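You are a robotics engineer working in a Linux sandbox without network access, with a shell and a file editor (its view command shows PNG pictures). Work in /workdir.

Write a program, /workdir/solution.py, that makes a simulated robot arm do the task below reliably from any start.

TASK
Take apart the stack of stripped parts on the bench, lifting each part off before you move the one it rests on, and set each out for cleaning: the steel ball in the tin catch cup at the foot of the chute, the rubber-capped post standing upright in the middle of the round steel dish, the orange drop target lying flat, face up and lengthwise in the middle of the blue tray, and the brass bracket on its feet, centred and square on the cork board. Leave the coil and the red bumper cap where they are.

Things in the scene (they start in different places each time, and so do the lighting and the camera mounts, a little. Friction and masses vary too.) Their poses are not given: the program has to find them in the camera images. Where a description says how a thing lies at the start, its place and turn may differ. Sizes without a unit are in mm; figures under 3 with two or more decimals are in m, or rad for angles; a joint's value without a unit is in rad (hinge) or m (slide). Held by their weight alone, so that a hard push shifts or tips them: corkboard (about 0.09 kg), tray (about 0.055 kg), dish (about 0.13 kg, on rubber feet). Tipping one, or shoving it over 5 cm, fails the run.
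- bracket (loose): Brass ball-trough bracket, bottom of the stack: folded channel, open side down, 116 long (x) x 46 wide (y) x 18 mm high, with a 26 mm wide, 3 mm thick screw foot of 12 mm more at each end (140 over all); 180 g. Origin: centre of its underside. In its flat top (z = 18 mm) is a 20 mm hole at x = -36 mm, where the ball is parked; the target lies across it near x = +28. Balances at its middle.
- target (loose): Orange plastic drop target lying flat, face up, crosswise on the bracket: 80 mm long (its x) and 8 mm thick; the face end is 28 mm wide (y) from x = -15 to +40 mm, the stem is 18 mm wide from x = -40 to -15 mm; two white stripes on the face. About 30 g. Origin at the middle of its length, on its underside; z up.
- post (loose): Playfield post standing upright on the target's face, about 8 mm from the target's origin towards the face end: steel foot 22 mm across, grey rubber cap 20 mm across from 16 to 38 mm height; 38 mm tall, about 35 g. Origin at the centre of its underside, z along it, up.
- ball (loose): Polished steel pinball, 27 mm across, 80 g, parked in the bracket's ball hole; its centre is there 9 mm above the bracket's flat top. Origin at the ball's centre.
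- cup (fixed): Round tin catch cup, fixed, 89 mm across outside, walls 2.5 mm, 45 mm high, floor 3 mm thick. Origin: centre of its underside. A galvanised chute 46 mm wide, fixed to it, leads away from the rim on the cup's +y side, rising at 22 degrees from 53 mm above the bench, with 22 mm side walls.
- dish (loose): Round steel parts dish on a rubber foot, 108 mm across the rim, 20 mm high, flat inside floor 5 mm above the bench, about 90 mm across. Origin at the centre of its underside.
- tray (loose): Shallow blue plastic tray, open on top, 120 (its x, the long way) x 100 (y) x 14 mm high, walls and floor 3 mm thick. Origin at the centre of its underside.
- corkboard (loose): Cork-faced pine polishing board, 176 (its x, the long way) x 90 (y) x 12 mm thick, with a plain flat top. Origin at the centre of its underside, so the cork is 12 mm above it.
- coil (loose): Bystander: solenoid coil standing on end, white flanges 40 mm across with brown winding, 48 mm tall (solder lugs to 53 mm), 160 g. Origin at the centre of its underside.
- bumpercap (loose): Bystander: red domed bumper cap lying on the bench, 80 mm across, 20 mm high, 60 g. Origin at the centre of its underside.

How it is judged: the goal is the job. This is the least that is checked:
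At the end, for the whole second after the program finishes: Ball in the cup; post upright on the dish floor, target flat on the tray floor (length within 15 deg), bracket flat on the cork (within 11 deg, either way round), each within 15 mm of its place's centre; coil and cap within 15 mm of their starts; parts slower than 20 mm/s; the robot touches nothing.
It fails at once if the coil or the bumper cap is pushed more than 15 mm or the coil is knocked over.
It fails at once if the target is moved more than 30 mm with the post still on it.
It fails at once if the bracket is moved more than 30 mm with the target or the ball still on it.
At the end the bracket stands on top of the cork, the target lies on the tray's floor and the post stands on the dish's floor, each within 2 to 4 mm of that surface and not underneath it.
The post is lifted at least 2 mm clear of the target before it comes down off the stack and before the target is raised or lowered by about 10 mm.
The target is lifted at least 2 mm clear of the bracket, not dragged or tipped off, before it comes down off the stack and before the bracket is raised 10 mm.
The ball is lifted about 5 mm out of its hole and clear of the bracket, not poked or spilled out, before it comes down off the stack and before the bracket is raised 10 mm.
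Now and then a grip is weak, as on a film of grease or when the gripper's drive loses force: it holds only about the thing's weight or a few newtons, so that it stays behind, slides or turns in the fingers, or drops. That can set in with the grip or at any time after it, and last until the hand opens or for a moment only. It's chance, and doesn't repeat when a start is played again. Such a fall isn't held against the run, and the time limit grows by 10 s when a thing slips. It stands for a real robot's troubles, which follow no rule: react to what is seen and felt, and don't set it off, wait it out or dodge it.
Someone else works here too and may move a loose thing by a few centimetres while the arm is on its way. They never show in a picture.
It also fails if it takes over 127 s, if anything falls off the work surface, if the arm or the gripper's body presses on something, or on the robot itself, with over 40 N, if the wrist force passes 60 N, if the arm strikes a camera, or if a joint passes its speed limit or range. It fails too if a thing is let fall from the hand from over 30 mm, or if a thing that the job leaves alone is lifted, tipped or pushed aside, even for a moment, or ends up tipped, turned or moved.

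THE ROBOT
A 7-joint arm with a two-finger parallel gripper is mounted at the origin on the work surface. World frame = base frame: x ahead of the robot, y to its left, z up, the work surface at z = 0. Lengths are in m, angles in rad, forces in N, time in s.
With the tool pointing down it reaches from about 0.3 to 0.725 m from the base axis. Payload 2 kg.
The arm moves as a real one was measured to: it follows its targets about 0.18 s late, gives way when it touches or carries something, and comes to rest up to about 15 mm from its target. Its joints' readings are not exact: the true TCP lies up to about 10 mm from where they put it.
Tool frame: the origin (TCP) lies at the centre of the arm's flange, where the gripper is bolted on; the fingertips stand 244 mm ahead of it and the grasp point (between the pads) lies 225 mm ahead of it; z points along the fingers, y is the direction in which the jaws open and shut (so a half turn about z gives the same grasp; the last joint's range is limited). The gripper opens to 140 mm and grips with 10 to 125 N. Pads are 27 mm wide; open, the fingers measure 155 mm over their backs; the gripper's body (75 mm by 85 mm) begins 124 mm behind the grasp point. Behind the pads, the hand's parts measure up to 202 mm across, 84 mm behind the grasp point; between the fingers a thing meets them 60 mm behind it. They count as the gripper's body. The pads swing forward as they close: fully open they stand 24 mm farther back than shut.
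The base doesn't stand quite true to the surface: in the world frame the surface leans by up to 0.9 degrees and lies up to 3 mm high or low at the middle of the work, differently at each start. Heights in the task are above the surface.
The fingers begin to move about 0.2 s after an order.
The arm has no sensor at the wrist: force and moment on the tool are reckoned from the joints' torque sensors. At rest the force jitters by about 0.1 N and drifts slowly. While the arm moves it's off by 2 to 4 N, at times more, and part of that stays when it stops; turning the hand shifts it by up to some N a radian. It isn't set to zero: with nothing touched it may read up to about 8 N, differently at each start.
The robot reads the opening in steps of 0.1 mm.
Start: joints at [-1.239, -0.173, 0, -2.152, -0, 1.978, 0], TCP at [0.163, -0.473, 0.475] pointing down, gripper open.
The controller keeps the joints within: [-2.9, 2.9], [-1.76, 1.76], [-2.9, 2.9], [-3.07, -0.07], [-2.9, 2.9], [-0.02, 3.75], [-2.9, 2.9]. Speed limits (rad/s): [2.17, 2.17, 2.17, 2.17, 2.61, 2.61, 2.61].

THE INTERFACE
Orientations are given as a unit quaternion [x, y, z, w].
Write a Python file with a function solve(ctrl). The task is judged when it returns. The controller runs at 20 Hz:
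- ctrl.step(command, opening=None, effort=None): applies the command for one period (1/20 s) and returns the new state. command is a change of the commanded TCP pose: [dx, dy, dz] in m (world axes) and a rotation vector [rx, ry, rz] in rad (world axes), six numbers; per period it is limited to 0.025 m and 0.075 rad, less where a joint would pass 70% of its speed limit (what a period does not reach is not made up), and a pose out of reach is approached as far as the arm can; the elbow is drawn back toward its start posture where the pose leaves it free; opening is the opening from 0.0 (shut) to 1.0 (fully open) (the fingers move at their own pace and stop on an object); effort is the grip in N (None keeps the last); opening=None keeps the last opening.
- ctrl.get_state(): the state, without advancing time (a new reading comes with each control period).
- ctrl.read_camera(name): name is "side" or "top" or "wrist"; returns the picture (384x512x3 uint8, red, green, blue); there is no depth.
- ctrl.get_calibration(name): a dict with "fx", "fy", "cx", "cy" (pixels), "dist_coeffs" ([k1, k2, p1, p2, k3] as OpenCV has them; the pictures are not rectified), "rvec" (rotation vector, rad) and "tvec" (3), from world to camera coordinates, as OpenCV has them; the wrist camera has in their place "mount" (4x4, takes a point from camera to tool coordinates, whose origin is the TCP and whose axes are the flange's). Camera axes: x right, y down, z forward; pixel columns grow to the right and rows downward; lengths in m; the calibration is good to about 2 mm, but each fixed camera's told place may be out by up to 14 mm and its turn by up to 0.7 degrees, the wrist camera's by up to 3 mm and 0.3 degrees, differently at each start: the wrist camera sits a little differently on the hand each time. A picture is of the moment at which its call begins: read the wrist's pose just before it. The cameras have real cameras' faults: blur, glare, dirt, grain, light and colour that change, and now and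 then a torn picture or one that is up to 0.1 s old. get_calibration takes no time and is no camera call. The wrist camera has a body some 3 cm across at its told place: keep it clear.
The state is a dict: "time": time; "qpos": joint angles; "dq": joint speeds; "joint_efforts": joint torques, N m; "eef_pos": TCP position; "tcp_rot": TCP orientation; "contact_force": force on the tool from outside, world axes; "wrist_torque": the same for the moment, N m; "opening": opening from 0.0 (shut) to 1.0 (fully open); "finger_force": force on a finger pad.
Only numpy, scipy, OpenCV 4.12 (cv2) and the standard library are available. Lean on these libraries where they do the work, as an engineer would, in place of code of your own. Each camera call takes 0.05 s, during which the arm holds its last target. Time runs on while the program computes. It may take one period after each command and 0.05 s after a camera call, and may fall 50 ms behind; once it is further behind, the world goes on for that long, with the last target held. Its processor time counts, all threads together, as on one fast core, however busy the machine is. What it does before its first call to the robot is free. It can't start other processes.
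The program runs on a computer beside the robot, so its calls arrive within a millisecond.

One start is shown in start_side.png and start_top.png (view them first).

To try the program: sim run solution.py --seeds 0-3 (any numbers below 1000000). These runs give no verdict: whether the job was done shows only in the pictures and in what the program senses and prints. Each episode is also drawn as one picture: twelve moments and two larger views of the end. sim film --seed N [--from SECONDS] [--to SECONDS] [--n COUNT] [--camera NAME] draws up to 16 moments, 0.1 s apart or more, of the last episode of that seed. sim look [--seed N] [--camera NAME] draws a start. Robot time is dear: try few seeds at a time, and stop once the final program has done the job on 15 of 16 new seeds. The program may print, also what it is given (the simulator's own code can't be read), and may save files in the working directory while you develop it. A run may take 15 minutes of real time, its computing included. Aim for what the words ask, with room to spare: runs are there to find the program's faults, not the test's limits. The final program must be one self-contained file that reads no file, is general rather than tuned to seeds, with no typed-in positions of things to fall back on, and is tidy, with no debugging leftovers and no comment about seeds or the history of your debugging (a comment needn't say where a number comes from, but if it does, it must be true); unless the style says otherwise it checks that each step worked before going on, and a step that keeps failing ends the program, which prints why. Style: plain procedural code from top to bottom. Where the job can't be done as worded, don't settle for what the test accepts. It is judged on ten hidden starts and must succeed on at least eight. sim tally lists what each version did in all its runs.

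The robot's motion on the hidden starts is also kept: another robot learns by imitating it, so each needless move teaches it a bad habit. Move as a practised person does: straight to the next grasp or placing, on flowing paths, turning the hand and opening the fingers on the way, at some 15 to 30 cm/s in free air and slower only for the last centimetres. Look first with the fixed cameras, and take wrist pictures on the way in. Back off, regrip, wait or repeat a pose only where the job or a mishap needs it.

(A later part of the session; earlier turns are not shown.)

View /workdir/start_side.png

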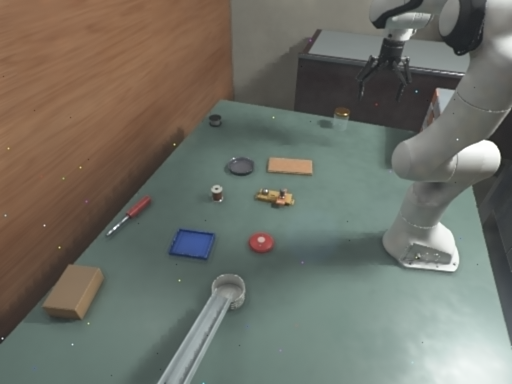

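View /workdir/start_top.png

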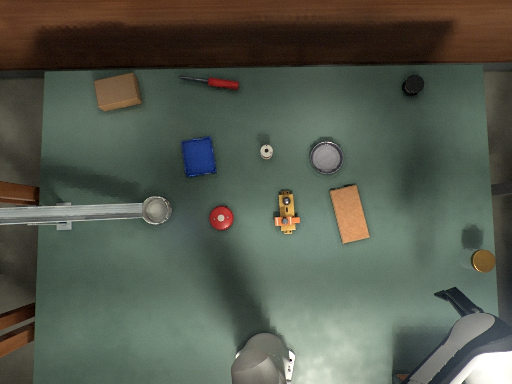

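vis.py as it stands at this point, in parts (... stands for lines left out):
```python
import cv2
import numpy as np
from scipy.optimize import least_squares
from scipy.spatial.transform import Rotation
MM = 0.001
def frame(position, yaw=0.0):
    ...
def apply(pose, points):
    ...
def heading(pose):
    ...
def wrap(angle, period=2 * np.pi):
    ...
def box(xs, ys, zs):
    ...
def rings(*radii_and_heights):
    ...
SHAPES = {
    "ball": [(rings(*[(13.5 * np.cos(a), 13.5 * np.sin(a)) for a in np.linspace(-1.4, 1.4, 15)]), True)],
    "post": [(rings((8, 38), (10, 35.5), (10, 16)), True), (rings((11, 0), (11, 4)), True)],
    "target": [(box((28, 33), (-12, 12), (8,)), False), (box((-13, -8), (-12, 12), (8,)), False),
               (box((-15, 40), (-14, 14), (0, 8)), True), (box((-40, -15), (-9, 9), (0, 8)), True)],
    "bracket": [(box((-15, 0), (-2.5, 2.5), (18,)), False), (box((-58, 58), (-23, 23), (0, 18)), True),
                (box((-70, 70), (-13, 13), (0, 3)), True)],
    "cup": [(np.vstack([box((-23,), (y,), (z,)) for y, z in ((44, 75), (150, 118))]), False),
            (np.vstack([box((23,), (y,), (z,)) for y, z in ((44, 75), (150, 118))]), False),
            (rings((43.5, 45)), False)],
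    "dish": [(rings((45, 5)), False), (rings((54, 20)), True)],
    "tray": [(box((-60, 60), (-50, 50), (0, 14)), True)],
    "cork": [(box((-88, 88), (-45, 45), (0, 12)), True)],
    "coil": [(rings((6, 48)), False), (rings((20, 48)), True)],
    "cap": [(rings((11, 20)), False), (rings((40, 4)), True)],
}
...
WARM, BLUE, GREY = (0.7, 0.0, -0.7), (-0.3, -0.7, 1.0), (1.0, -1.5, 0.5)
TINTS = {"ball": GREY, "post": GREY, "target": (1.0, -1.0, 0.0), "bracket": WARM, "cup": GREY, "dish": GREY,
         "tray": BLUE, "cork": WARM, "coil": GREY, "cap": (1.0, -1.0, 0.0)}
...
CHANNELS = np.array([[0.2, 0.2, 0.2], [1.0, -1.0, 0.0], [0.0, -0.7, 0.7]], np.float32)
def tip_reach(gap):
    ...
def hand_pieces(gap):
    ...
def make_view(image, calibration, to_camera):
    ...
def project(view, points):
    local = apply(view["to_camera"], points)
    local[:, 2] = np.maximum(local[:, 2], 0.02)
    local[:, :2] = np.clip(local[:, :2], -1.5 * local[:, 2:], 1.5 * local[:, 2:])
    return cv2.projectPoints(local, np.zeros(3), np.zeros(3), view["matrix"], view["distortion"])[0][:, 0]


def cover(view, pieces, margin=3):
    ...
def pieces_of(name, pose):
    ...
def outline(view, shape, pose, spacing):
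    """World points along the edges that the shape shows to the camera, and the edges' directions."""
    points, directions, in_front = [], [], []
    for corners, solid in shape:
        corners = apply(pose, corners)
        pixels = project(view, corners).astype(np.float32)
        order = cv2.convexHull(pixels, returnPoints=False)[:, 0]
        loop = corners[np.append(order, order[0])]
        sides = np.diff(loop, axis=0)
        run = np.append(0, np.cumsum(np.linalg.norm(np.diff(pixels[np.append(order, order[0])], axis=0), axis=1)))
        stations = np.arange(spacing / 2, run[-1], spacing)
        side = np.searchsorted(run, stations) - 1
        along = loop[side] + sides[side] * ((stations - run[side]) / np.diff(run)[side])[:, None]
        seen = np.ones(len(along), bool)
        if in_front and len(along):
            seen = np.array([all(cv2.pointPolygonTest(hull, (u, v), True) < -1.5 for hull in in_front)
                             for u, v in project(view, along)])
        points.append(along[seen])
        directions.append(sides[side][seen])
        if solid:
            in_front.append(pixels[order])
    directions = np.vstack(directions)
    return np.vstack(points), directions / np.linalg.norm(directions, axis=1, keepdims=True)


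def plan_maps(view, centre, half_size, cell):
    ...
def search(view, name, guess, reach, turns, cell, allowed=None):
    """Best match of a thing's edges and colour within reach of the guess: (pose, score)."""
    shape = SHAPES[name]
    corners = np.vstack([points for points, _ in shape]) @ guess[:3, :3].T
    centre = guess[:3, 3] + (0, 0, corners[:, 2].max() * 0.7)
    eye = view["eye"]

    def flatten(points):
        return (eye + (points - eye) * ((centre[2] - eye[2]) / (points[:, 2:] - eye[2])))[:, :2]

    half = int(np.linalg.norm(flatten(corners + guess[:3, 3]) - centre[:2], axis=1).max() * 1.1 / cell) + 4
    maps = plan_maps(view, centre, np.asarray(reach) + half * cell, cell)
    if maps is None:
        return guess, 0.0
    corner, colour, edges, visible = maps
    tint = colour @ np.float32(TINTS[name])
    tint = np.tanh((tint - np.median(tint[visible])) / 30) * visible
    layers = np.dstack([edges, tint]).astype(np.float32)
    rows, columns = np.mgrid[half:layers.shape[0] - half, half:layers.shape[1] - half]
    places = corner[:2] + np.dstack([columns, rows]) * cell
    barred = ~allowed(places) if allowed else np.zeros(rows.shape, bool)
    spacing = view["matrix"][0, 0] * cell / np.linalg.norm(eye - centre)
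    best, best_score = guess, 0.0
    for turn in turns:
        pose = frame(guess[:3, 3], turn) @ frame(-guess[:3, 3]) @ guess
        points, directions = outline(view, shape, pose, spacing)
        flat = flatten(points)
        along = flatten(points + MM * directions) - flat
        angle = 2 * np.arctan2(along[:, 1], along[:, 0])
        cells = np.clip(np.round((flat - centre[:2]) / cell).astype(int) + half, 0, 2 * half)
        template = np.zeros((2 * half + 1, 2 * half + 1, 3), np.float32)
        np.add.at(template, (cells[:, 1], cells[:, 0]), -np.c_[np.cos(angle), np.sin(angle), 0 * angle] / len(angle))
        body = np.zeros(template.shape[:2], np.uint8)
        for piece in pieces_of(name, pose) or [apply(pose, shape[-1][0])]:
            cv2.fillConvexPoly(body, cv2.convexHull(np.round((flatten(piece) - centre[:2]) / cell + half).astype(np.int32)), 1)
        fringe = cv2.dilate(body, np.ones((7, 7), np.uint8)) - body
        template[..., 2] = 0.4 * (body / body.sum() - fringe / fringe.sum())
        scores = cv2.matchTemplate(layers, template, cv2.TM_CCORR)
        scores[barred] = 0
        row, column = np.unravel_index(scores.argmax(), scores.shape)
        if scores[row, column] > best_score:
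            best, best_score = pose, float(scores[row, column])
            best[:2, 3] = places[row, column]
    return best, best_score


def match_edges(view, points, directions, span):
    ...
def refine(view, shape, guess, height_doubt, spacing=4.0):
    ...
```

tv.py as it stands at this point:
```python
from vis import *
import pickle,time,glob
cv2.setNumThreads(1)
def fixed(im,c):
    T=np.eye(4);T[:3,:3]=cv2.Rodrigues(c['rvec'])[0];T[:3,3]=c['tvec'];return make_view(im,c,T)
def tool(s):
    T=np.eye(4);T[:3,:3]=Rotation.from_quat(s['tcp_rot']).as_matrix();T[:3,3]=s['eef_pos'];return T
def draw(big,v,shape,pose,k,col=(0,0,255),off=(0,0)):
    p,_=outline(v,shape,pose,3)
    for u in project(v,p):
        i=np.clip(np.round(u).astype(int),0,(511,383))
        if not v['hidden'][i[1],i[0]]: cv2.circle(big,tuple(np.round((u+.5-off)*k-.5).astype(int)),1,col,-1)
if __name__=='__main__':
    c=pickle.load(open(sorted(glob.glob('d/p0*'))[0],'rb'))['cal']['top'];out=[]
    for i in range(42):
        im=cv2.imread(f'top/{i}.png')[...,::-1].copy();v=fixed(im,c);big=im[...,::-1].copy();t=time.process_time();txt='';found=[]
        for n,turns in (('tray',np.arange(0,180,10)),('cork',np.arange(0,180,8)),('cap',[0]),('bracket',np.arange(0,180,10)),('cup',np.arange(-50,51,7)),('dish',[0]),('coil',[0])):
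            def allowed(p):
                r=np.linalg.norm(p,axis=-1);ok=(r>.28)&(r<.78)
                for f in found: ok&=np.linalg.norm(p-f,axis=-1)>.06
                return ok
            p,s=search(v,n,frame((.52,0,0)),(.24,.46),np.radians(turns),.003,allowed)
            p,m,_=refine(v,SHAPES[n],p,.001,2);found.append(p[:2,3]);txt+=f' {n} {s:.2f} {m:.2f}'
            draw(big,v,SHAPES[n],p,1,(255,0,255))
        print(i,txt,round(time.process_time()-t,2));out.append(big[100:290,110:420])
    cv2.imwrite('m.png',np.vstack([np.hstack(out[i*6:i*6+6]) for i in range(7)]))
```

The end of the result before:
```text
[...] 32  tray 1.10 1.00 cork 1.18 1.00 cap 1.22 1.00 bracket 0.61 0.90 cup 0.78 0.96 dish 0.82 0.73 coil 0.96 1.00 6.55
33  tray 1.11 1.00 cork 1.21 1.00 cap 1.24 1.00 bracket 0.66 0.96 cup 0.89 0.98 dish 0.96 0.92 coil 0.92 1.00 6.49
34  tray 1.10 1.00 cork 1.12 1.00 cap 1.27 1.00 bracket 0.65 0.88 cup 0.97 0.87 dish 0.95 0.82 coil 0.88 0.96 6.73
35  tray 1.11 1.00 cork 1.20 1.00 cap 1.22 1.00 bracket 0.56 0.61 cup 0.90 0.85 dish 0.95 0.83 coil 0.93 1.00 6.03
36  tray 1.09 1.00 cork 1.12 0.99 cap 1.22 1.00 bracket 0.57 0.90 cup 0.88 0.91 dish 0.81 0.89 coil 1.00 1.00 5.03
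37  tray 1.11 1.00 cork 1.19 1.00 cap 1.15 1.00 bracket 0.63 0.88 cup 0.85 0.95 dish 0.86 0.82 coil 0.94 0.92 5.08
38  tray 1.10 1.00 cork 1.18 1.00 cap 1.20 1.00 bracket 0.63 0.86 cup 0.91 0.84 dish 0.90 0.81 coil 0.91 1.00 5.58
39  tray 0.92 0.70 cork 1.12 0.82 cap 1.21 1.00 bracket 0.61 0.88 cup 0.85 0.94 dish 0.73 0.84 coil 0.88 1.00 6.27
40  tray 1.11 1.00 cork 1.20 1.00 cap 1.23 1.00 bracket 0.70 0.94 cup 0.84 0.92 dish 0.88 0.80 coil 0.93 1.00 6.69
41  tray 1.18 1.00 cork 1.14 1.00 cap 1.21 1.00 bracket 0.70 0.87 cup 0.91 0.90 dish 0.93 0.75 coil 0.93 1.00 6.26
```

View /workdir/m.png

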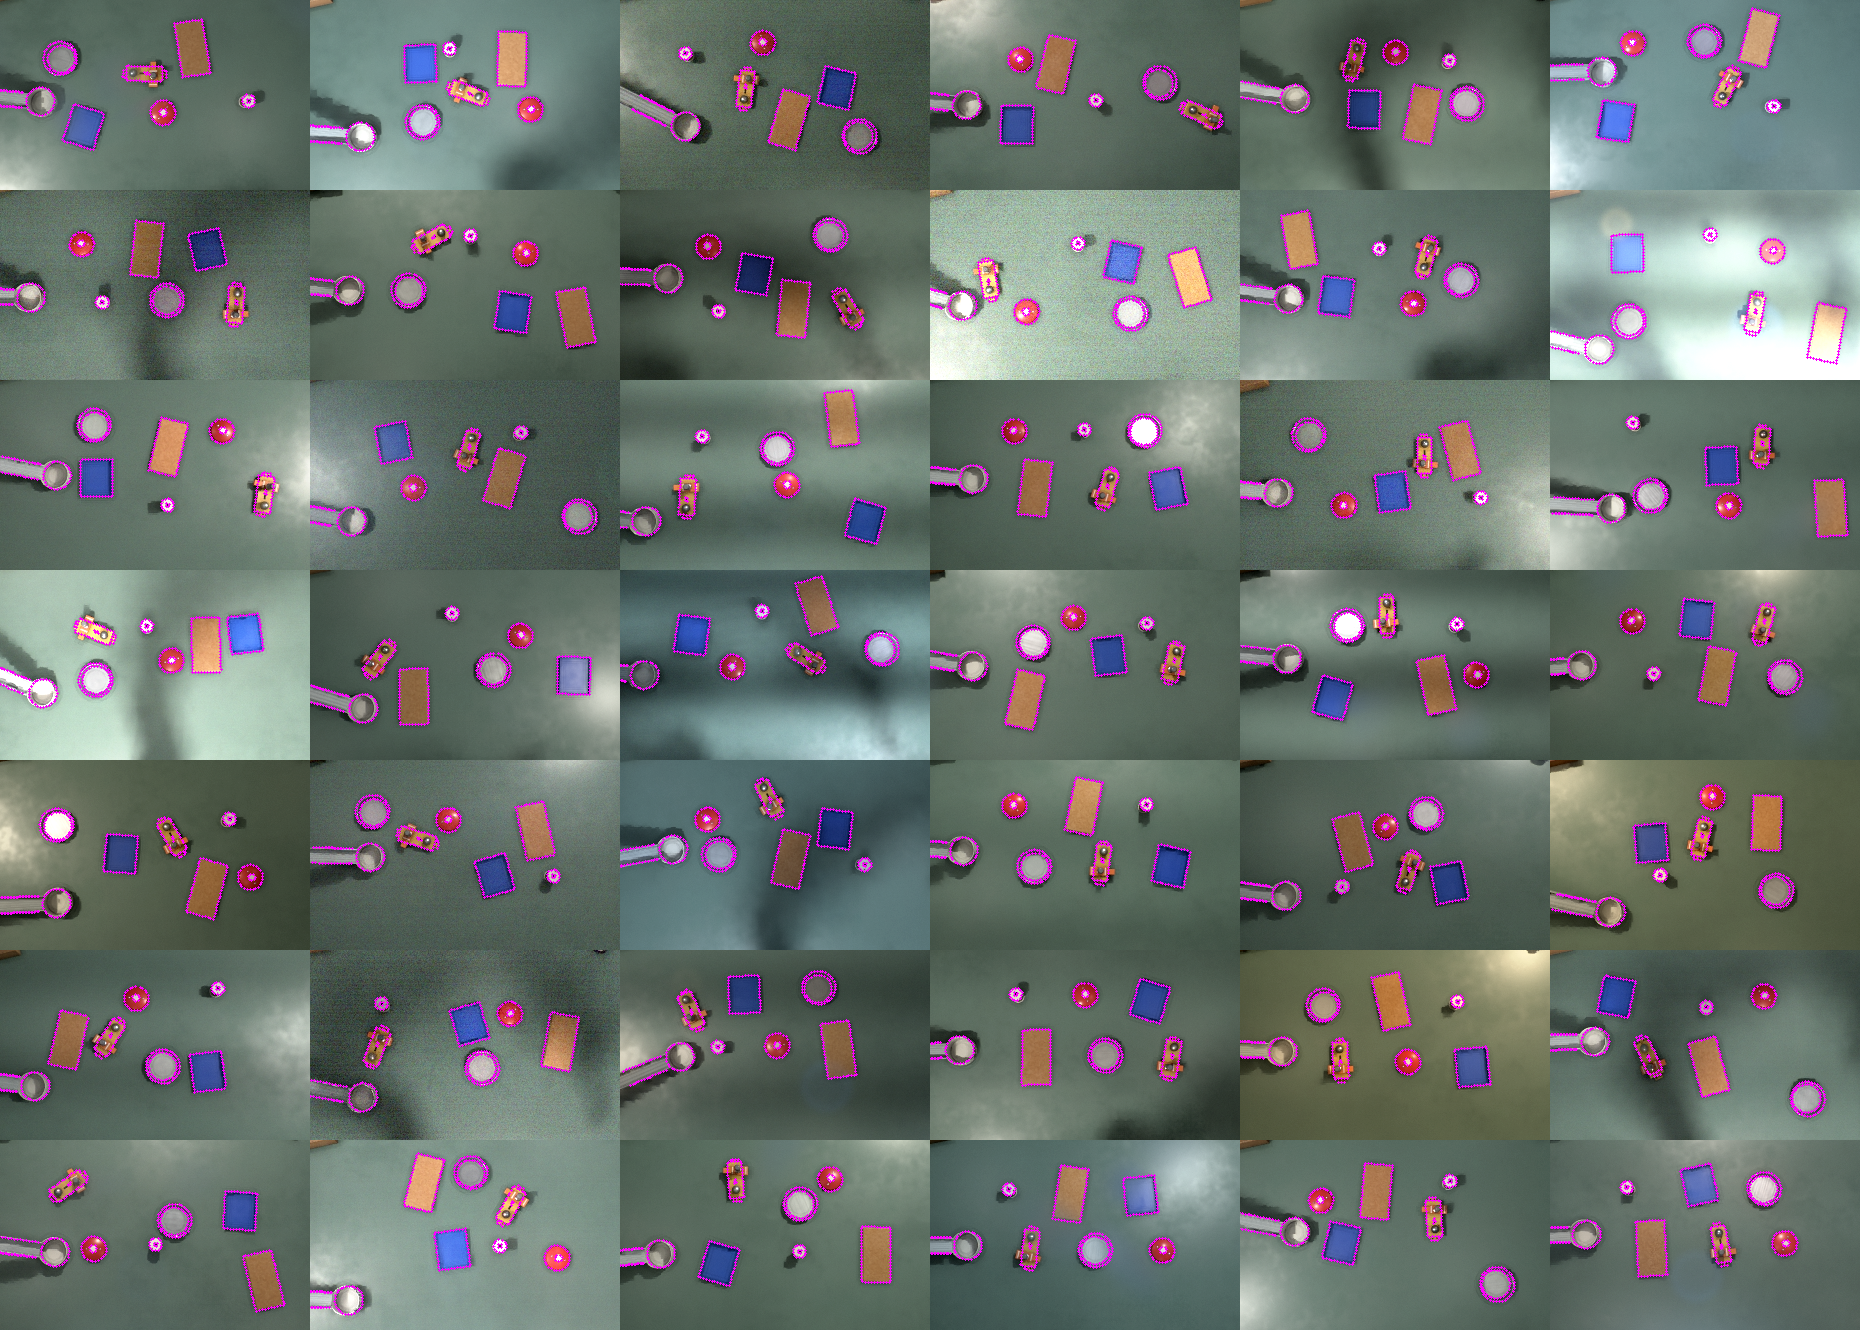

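```bash
cd /workdir; python3 - <<'E'
s=open('vis.py').read()
s=s.replace('''    local = apply(view["to_camera"], points)
    local[:, 2] = np.maximum(local[:, 2], 0.02)
    local[:, :2] = np.clip(local[:, :2], -1.5 * local[:, 2:], 1.5 * local[:, 2:])
    return cv2.projectPoints(local, np.zeros(3), np.zeros(3), view["matrix"], view["distortion"])[0][:, 0]
''','''    """Pixels of world points. Those far outside the picture are kept finite."""
    local = apply(view["to_camera"], points)
    flat = local[:, :2] / np.maximum(local[:, 2:], 0.02)
    k1, k2, _, _, k3 = view["distortion"]
    r2 = np.minimum((flat * flat).sum(axis=1, keepdims=True), 0.8)
    return flat * (1 + r2 * (k1 + r2 * (k2 + r2 * k3))) * view["matrix"].diagonal()[:2] + view["matrix"][:2, 2]
''')
s=s.replace('''        seen = np.ones(len(along), bool)
        if in_front and len(along):
            seen = np.array([all(cv2.pointPolygonTest(hull, (u, v), True) < -1.5 for hull in in_front)
                             for u, v in project(view, along)])
''','''        seen = np.ones(len(along), bool)
        for hull in in_front:
            seen &= np.array([cv2.pointPolygonTest(hull, pixel, False) < 0 for pixel in project(view, along).tolist()], bool)
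''')
s=s.replace('''    layers = np.dstack([edges, tint]).astype(np.float32)
    rows, columns = np.mgrid[half:layers.shape[0] - half, half:layers.shape[1] - half]
''','''    padded = [cv2.getOptimalDFTSize(n) for n in tint.shape]

    def spectrum(layer):
        layer = layer.astype(np.float32)
        return cv2.dft(cv2.copyMakeBorder(layer, 0, padded[0] - len(layer), 0, padded[1] - layer.shape[1], cv2.BORDER_CONSTANT))

    layers = [spectrum(layer) for layer in (edges[..., 0], edges[..., 1], tint)]
    rows, columns = np.mgrid[half:tint.shape[0] - half, half:tint.shape[1] - half]
''')
s=s.replace('''        scores = cv2.matchTemplate(layers, template, cv2.TM_CCORR)
''','''        product = sum(cv2.mulSpectrums(layer, spectrum(template[..., i]), 0, conjB=True) for i, layer in enumerate(layers))
        scores = cv2.idft(product, flags=cv2.DFT_SCALE | cv2.DFT_REAL_OUTPUT)[:len(rows), :rows.shape[1]]
''')
open('vis.py','w').write(s)
E
sed -i 's/np.radians(turns),.003/np.radians(turns),.004/' tv.py; OMP_NUM_THREADS=1 python3 tv.py | tail -12; cp m.png m2.png
cat > tw.py <<'E'
from tv import *
d=pickle.load(open('d/p1.pkl','rb'));c=d['cal']['wrist'];out=[]
G={'bracket':frame((.577,-.007,0),-np.pi/2),'dish':frame((.633,.269,0)),'tray':frame((.414,.193,0),-.3),'cork':frame((.66,-.157,0)),'cup':frame((.49,.32,0))}
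for i,names in ((0,['bracket']),(1,['bracket']),(4,['bracket']),(6,['cork']),(7,['dish']),(8,['dish']),(9,['cup']),(10,['tray']),(11,['tray'])):
    tag,s,im=d['pics'][i];T=tool(s);v=make_view(im,c,np.linalg.inv(T@c['mount']))
    v=cover(v,[apply(T,p) for p in hand_pieces(s['opening']*.14)],1)
    big=cv2.resize(im[...,::-1],None,fx=3,fy=3,interpolation=cv2.INTER_CUBIC)
    cs,_=cv2.findContours(cv2.resize(v['hidden'],None,fx=3,fy=3,interpolation=0),cv2.RETR_LIST,1);cv2.drawContours(big,cs,-1,(255,255,0))
    def go(n,g,reach,turns,cell,hd):
        t=time.process_time();p,sc=search(v,n,g,reach,np.radians(turns),cell);t1=time.process_time();p,m,vi=refine(v,SHAPES[n],p,hd)
        print(i,n,np.round(p[:3,3]*1e3,1),round(np.degrees(heading(p)),1),'%.2f %.2f %.2f'%(sc,m,vi),'%.0f %.0f ms'%((t1-t)*1e3,(time.process_time()-t1)*1e3));draw(big,v,SHAPES[n],p,3);return p
    n=names[0];p=go(n,G[n],.05,[0] if n=='dish' else [-18,-12,-6,0,6,12,18],.002,.01)
    if n=='bracket':
        t=go('target',p@frame((.028,0,.018),np.pi/2),.012,[-6,0,6,174,180,186],.001,.0003);print('   ',np.round(np.linalg.inv(p)@t*1e3,1)[:3,3])
        q=go('post',t@frame((.008,0,.008)),.015,[0],.001,.0003);print('   ',np.round(np.linalg.inv(t)@q*1e3,1)[:3,3])
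        q=go('ball',p@frame((-.036,0,.027)),.015,[0],.001,.0003);print('   ',np.round(np.linalg.inv(p)@q*1e3,1)[:3,3])
    out.append(big[300:950,400:1080])
cv2.imwrite('m.png',np.vstack([np.hstack(out[i*3:i*3+3]) for i in range(3)]))
E
OMP_NUM_THREADS=1 python3 tw.py
```

View /workdir/m.png

```text
30  tray 1.10 1.00 cork 1.21 1.00 cap 1.25 1.00 bracket 0.61 0.95 cup 0.90 0.92 dish 0.95 0.98 coil 0.88 1.00 0.66
31  tray 0.95 0.96 cork 1.04 0.58 cap 1.18 1.00 bracket 0.50 0.90 cup 0.44 0.89 dish 0.83 0.94 coil 0.72 1.00 0.58
32  tray 1.14 1.00 cork 1.18 0.99 cap 1.22 1.00 bracket 0.54 0.88 cup 0.80 0.95 dish 0.85 0.73 coil 0.89 1.00 0.58
33  tray 1.14 1.00 cork 1.20 1.00 cap 1.24 1.00 bracket 0.60 0.95 cup 0.90 0.98 dish 0.97 0.92 coil 0.90 1.00 0.49
34  tray 1.14 1.00 cork 1.12 1.00 cap 1.25 1.00 bracket 0.60 0.88 cup 0.96 0.87 dish 0.97 0.82 coil 0.85 1.00 0.43
35  tray 1.15 1.00 cork 1.21 1.00 cap 1.21 1.00 bracket 0.54 0.60 cup 0.90 0.84 dish 0.96 0.83 coil 0.91 1.00 0.4
36  tray 1.11 1.00 cork 1.13 0.99 cap 1.20 1.00 bracket 0.52 0.90 cup 0.89 0.91 dish 0.85 0.90 coil 0.95 1.00 0.38
37  tray 1.12 1.00 cork 1.21 1.00 cap 1.16 1.00 bracket 0.59 0.90 cup 0.85 0.95 dish 0.89 0.81 coil 0.92 0.92 0.41
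38  tray 1.13 1.00 cork 1.21 1.00 cap 1.21 1.00 bracket 0.62 0.87 cup 0.92 0.84 dish 0.93 0.81 coil 0.85 1.00 0.56
39  tray 0.95 0.73 cork 1.13 0.82 cap 1.22 1.00 bracket 0.55 0.88 cup 0.87 0.94 dish 0.75 0.84 coil 0.81 1.00 0.53
40  tray 1.15 1.00 cork 1.23 1.00 cap 1.21 1.00 bracket 0.67 0.93 cup 0.85 0.91 dish 0.90 0.81 coil 0.90 1.00 0.49
41  tray 1.19 1.00 cork 1.15 1.00 cap 1.21 1.00 bracket 0.61 0.86 cup 0.92 0.90 dish 0.95 0.75 coil 0.90 1.00 0.66
0 bracket [580.7 -12.1   7.9] -91.0 0.79 0.88 1.00 39 10 ms
0 target [576.4 -39.7  26. ] 178.9 0.75 0.77 1.00 22 11 ms
    [27.6 -3.8 18. ]
0 post [567.6 -38.   34. ] 176.6 0.62 0.81 1.00 4 7 ms
    [ 8.8 -1.5  8. ]
0 ball [580.7  24.1  34.9] -91.2 0.96 1.00 1.00 5 6 ms
    [-36.2  -0.5  27. ]
1 bracket [579.9  -8.4   8.3] -90.8 0.65 0.86 0.85 31 10 ms
1 target [575.9 -36.   26.3] 179.2 0.65 0.77 0.82 18 7 ms
    [27.7 -3.6 18. ]
1 post [566.4 -33.7  34.3] -179.9 0.63 0.65 0.90 4 4 ms
    [ 9.6 -2.2  8. ]
1 ball [579.9  27.7  35.3] -89.9 0.61 0.92 0.78 4 4 ms
    [-36.1  -0.5  27. ]
4 bracket [579.9  -8.3   7.7] -90.7 0.58 0.89 0.72 32 7 ms
4 target [573.9 -35.5  25.7] 179.8 0.48 0.83 0.67 17 6 ms
    [27.2 -5.7 18. ]
4 post [566.9 -33.7  33.7] -178.5 0.74 0.74 0.93 4 5 ms
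    [ 7.  -1.7  8. ]
4 ball [580.   27.8  34.7] -91.1 0.93 0.96 0.89 4 6 ms
    [-36.1  -0.4  27. ]
6 cork [ 661.4 -165.6    3.6] 7.8 0.75 1.00 0.65 40 10 ms
7 dish [629.6 263.5   8.8] -0.3 0.76 0.77 0.65 12 13 ms
8 dish [628.8 264.8   8.6] 2.5 0.66 0.75 0.58 13 13 ms
9 cup [489.  311.   -2.3] -4.4 0.68 0.79 0.78 82 14 ms
10 tray [415.1 187.4   0.9] -16.9 0.83 1.00 0.64 34 10 ms
11 tray [411.5 190.2   1.5] -16.7 0.76 1.00 0.58 33 10 ms
```

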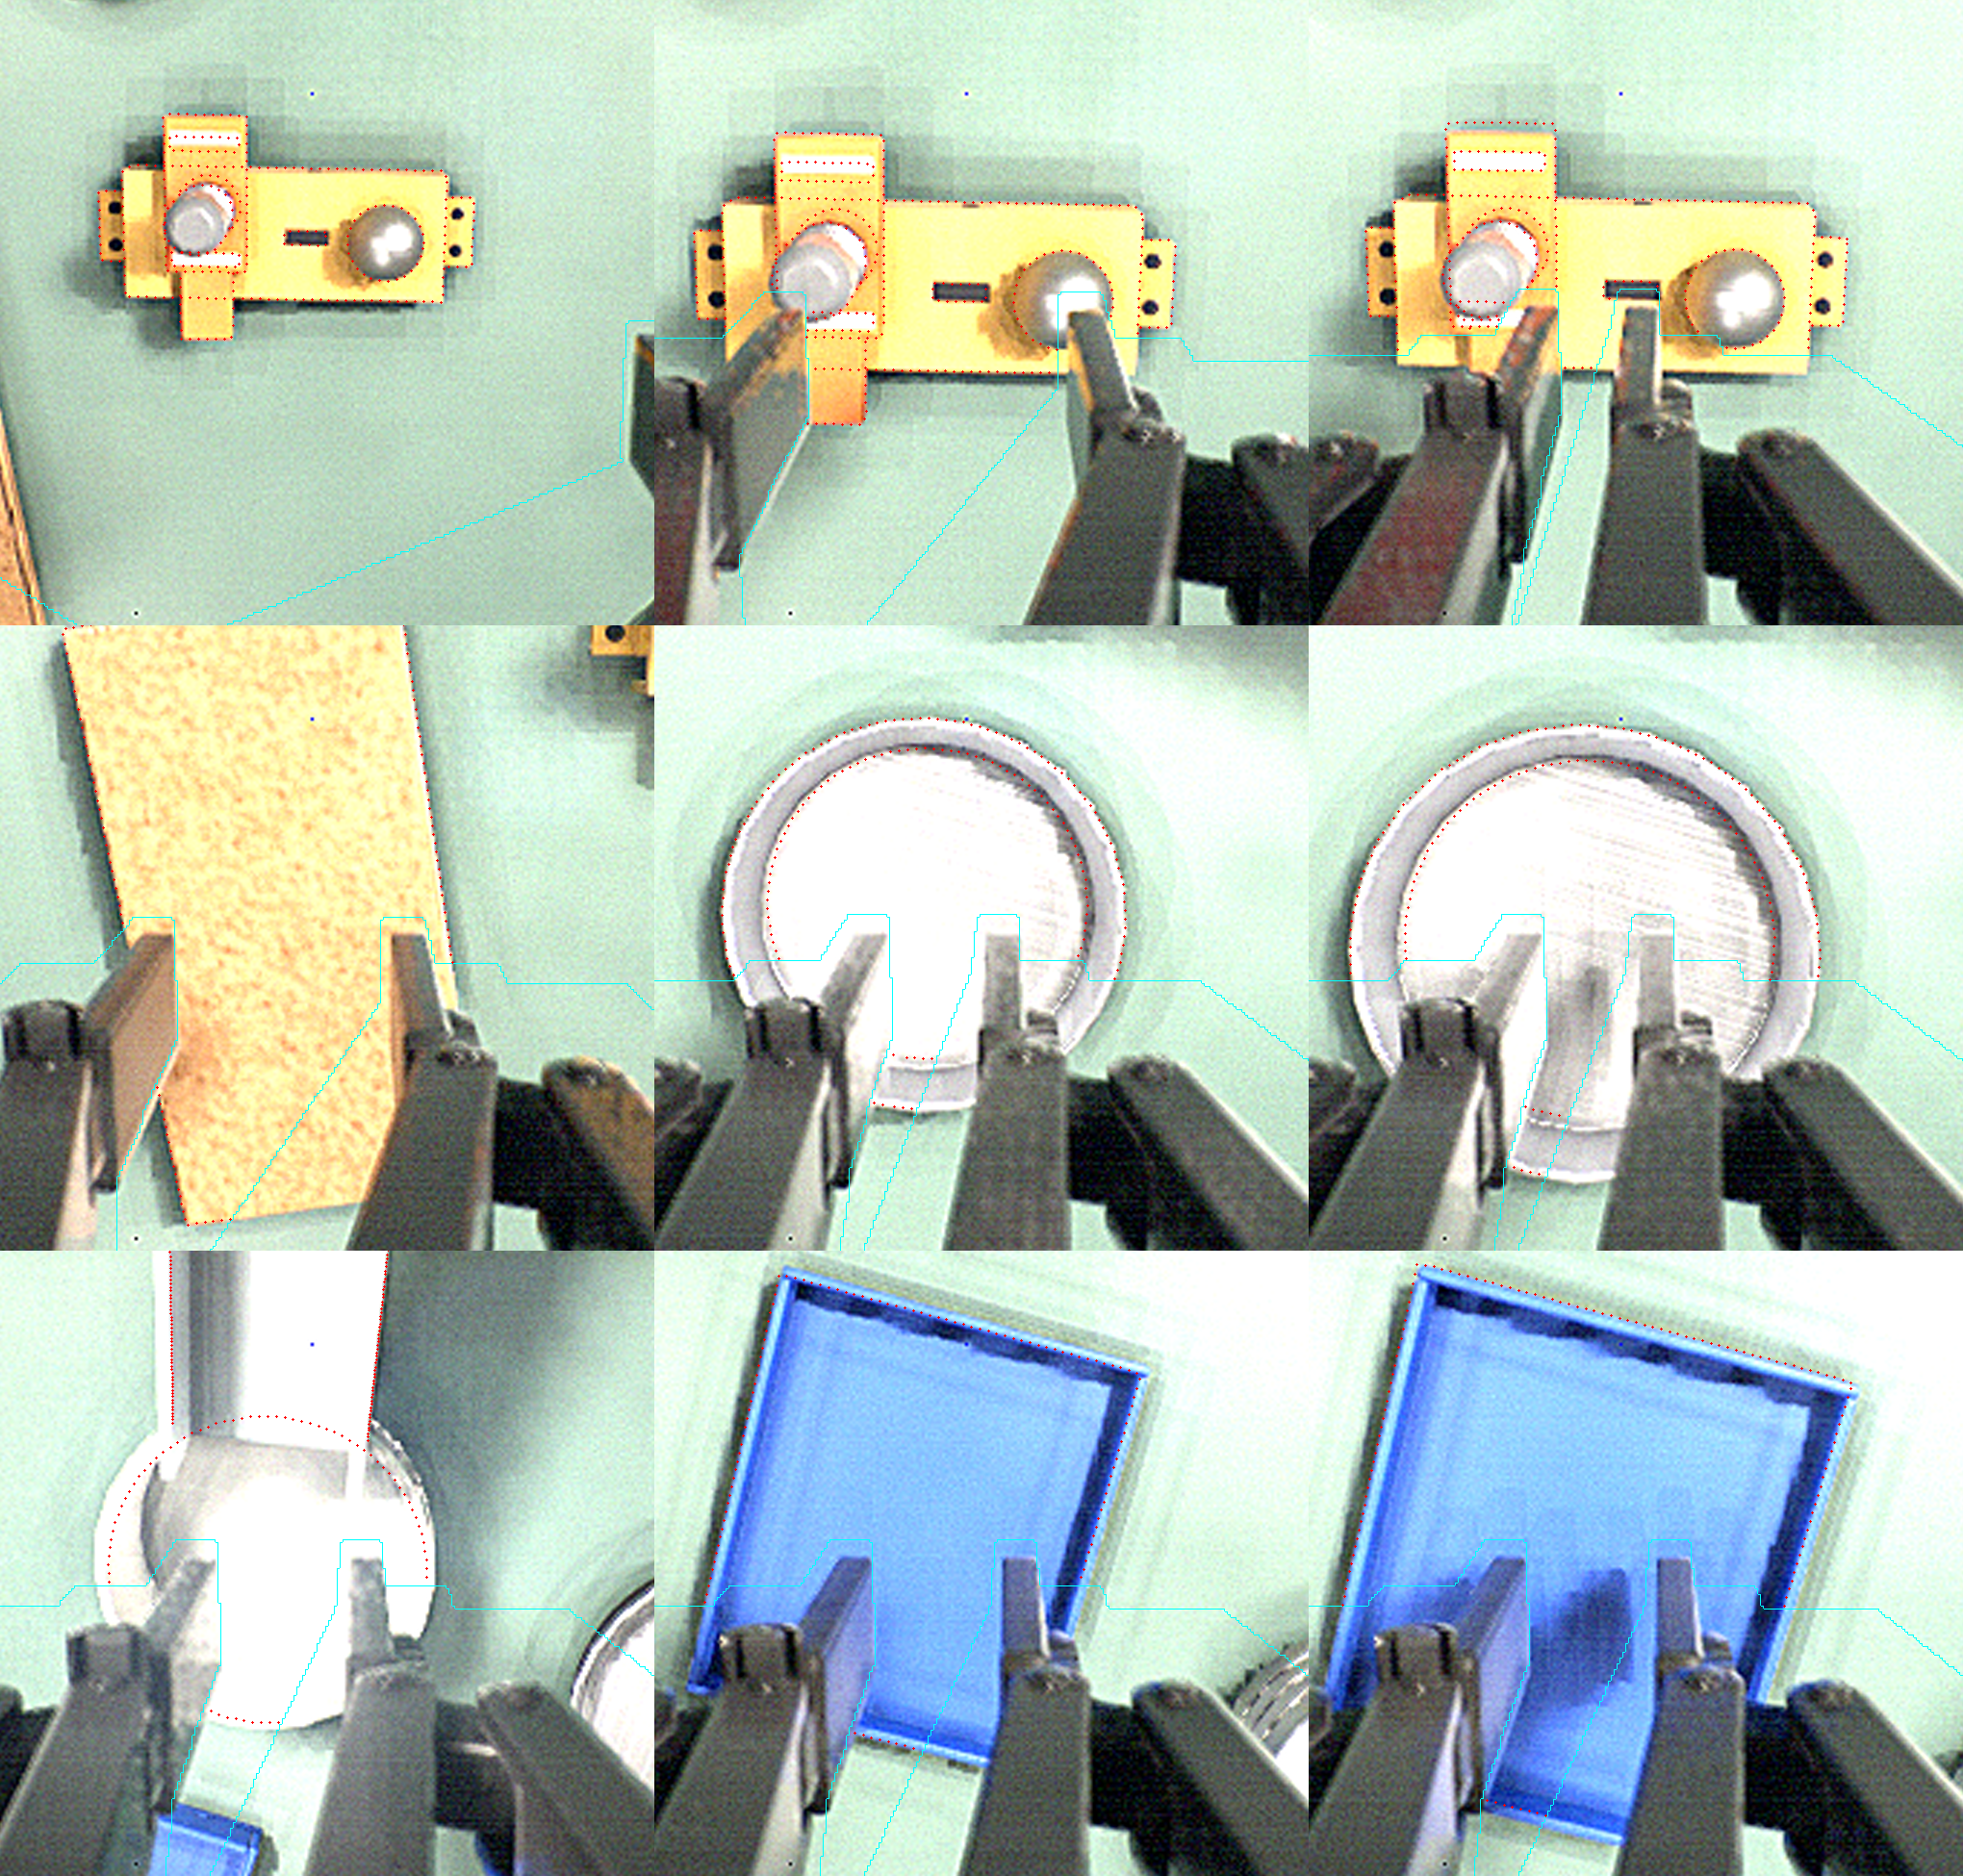

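```bash
cd /workdir; mkdir -p wr; seq 0 11 | while read s; do f=$(sim look --seed $s --camera wrist | awk '{print $2}'); mv $f wr/$s.png; done
cat > tp.py <<'E'
from tv import *
d=pickle.load(open('d/p1.pkl','rb'));c=d['cal']['wrist'];out=[]
for i in range(12):
    im=cv2.imread(f'wr/{i}.png');v=make_view(im,c,np.linalg.inv(c['mount']));k=4
    big=cv2.resize(im,None,fx=k,fy=k,interpolation=cv2.INTER_CUBIC)
    for p in hand_pieces(.14)[:2]:
        for u in project(v,p): cv2.circle(big,tuple(np.round((u+.5)*k-.5).astype(int)),3,(0,0,255),-1)
    out.append(np.hstack([big[200*k:290*k,55*k:115*k],big[200*k:290*k,342*k:402*k]]))
cv2.imwrite('m.png',np.vstack([np.hstack(out[i*4:i*4+4]) for i in range(3)]))
out=[]
for i,P,zs in ((0,frame((.5764,-.0397,.026),np.radians(178.9)),.008),(1,frame((.5759,-.036,.0263),np.radians(179.2)),.008),(1,frame((.5799,-.0084,.0083),np.radians(-90.8)),.018)):
    tag,s,im=d['pics'][i];T=tool(s);v=make_view(im,c,np.linalg.inv(T@c['mount']))
    X,Y=np.meshgrid(np.arange(-750,751)*1e-4,np.arange(-250,251)*1e-4)
    u=project(v,apply(P,np.c_[X.ravel(),Y.ravel(),0*X.ravel()+zs])).reshape(*X.shape,2).astype(np.float32)
    o=cv2.remap(im[...,::-1].copy(),u,None,cv2.INTER_CUBIC)
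    for x in range(50,1501,100): cv2.line(o,(x,0),(x,500),(255,0,0) if x!=750 else (0,0,255))
    for x in range(50,501,100): cv2.line(o,(0,x),(1500,x),(255,0,0))
    out.append(o)
cv2.imwrite('m2.png',np.vstack(out))
E
python3 tp.py
```

View /workdir/m.png

View /workdir/m2.png

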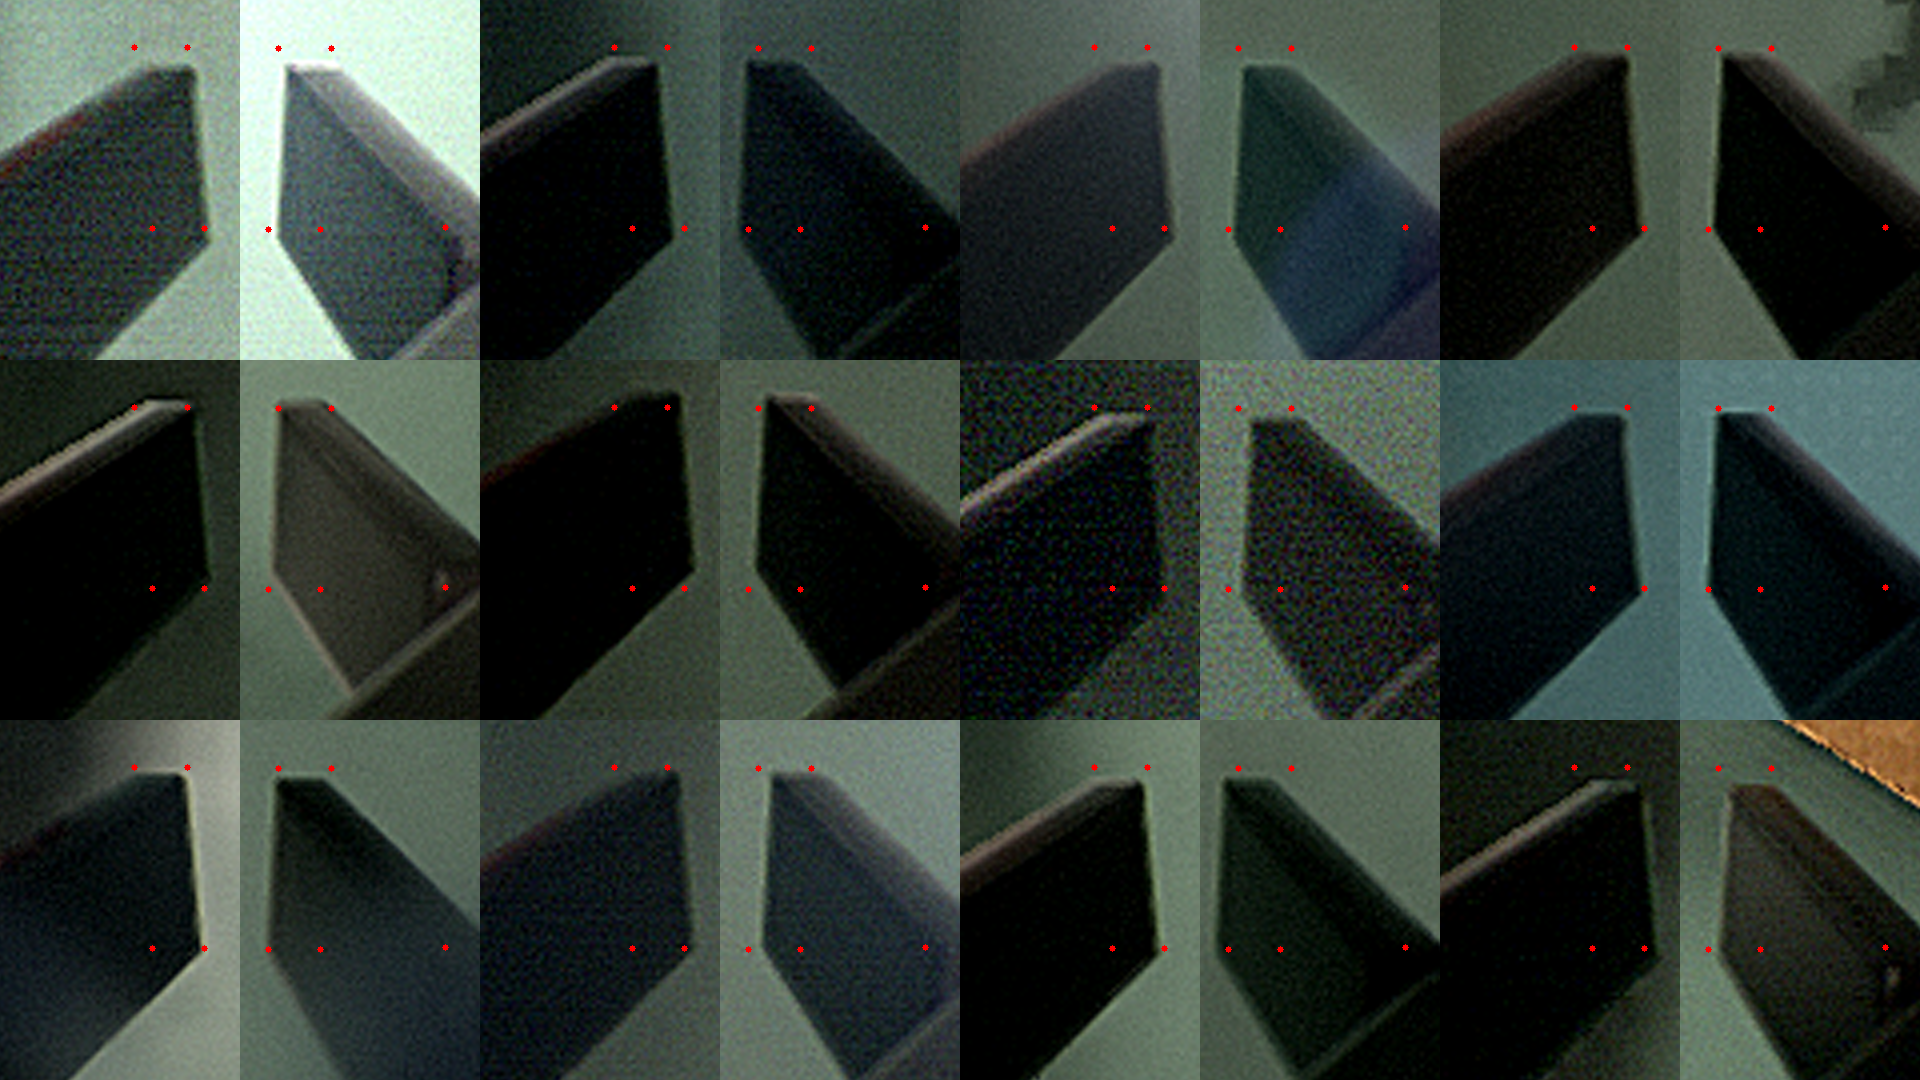

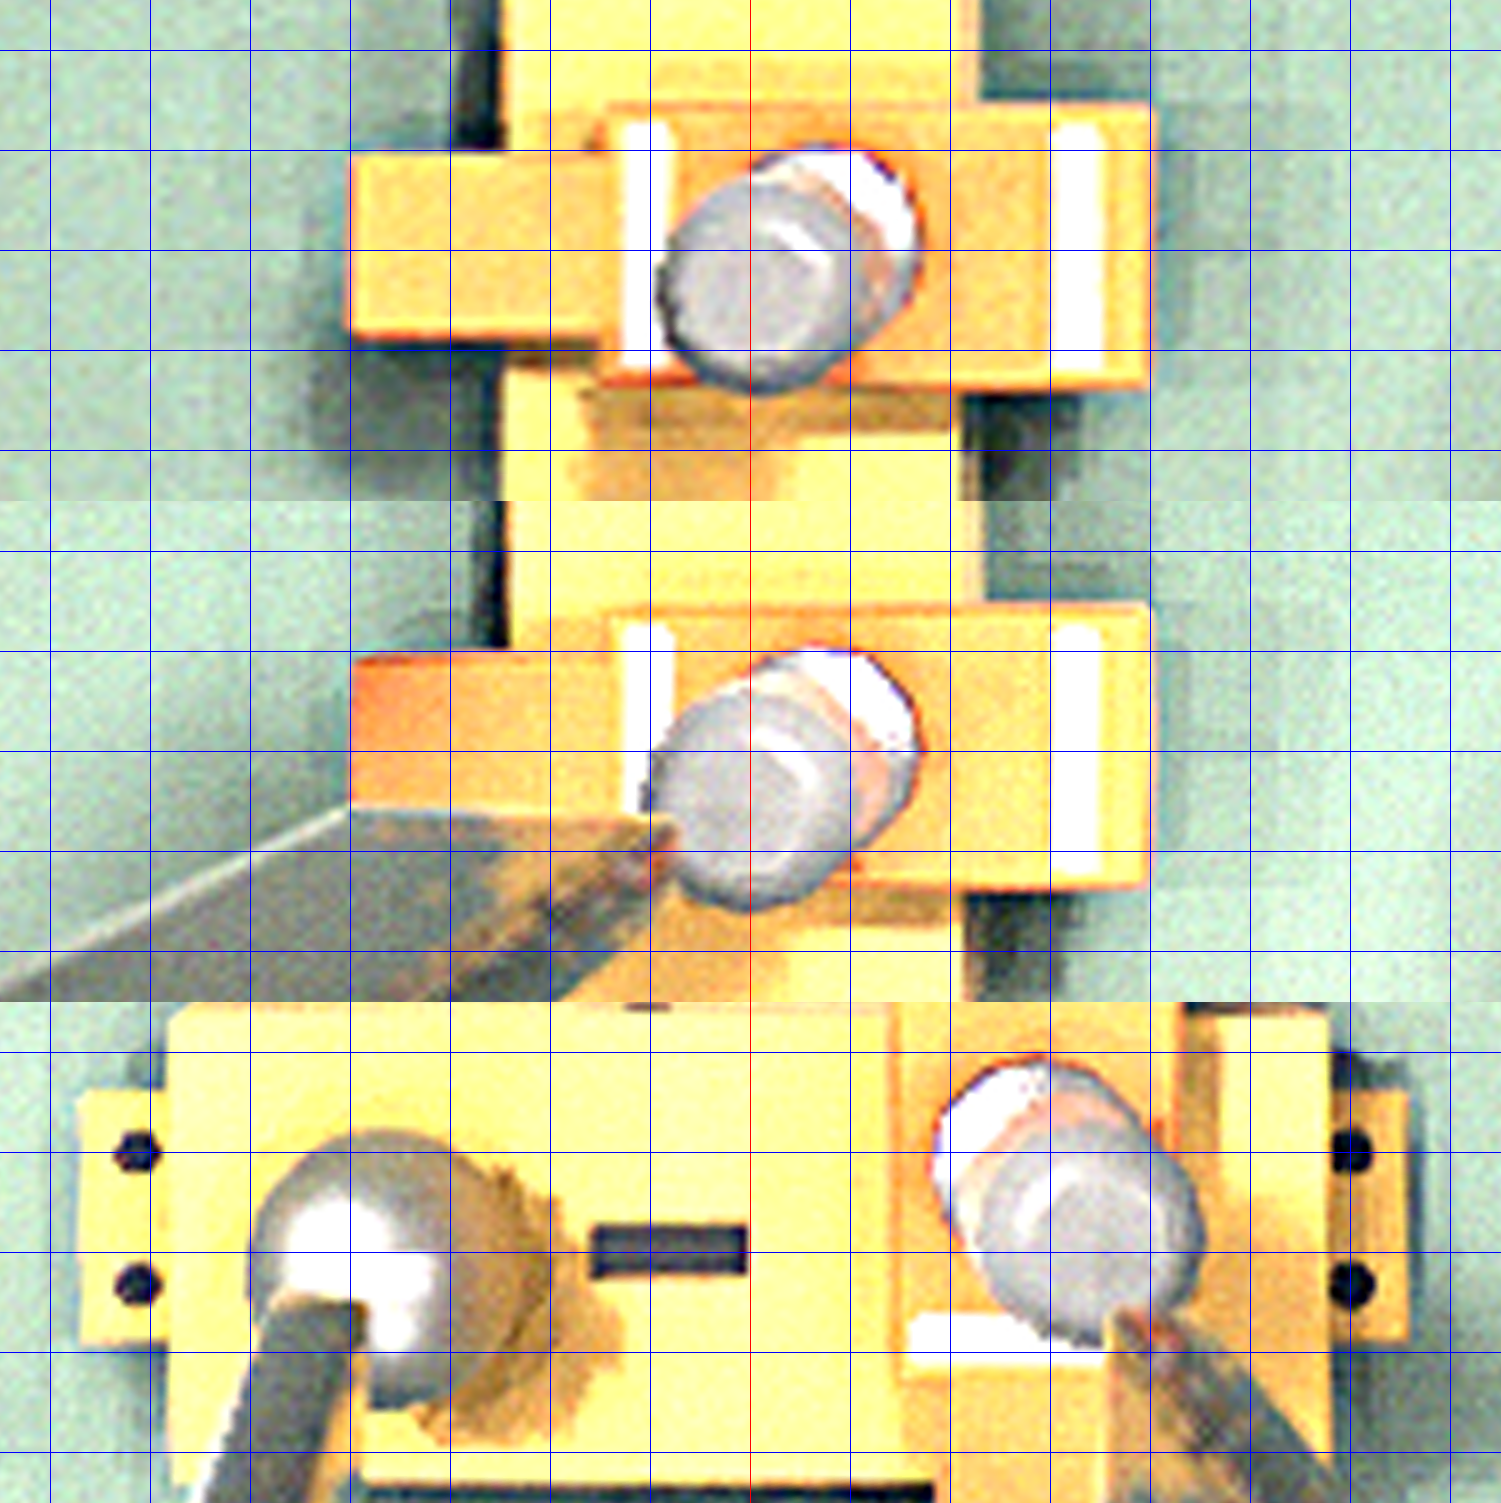

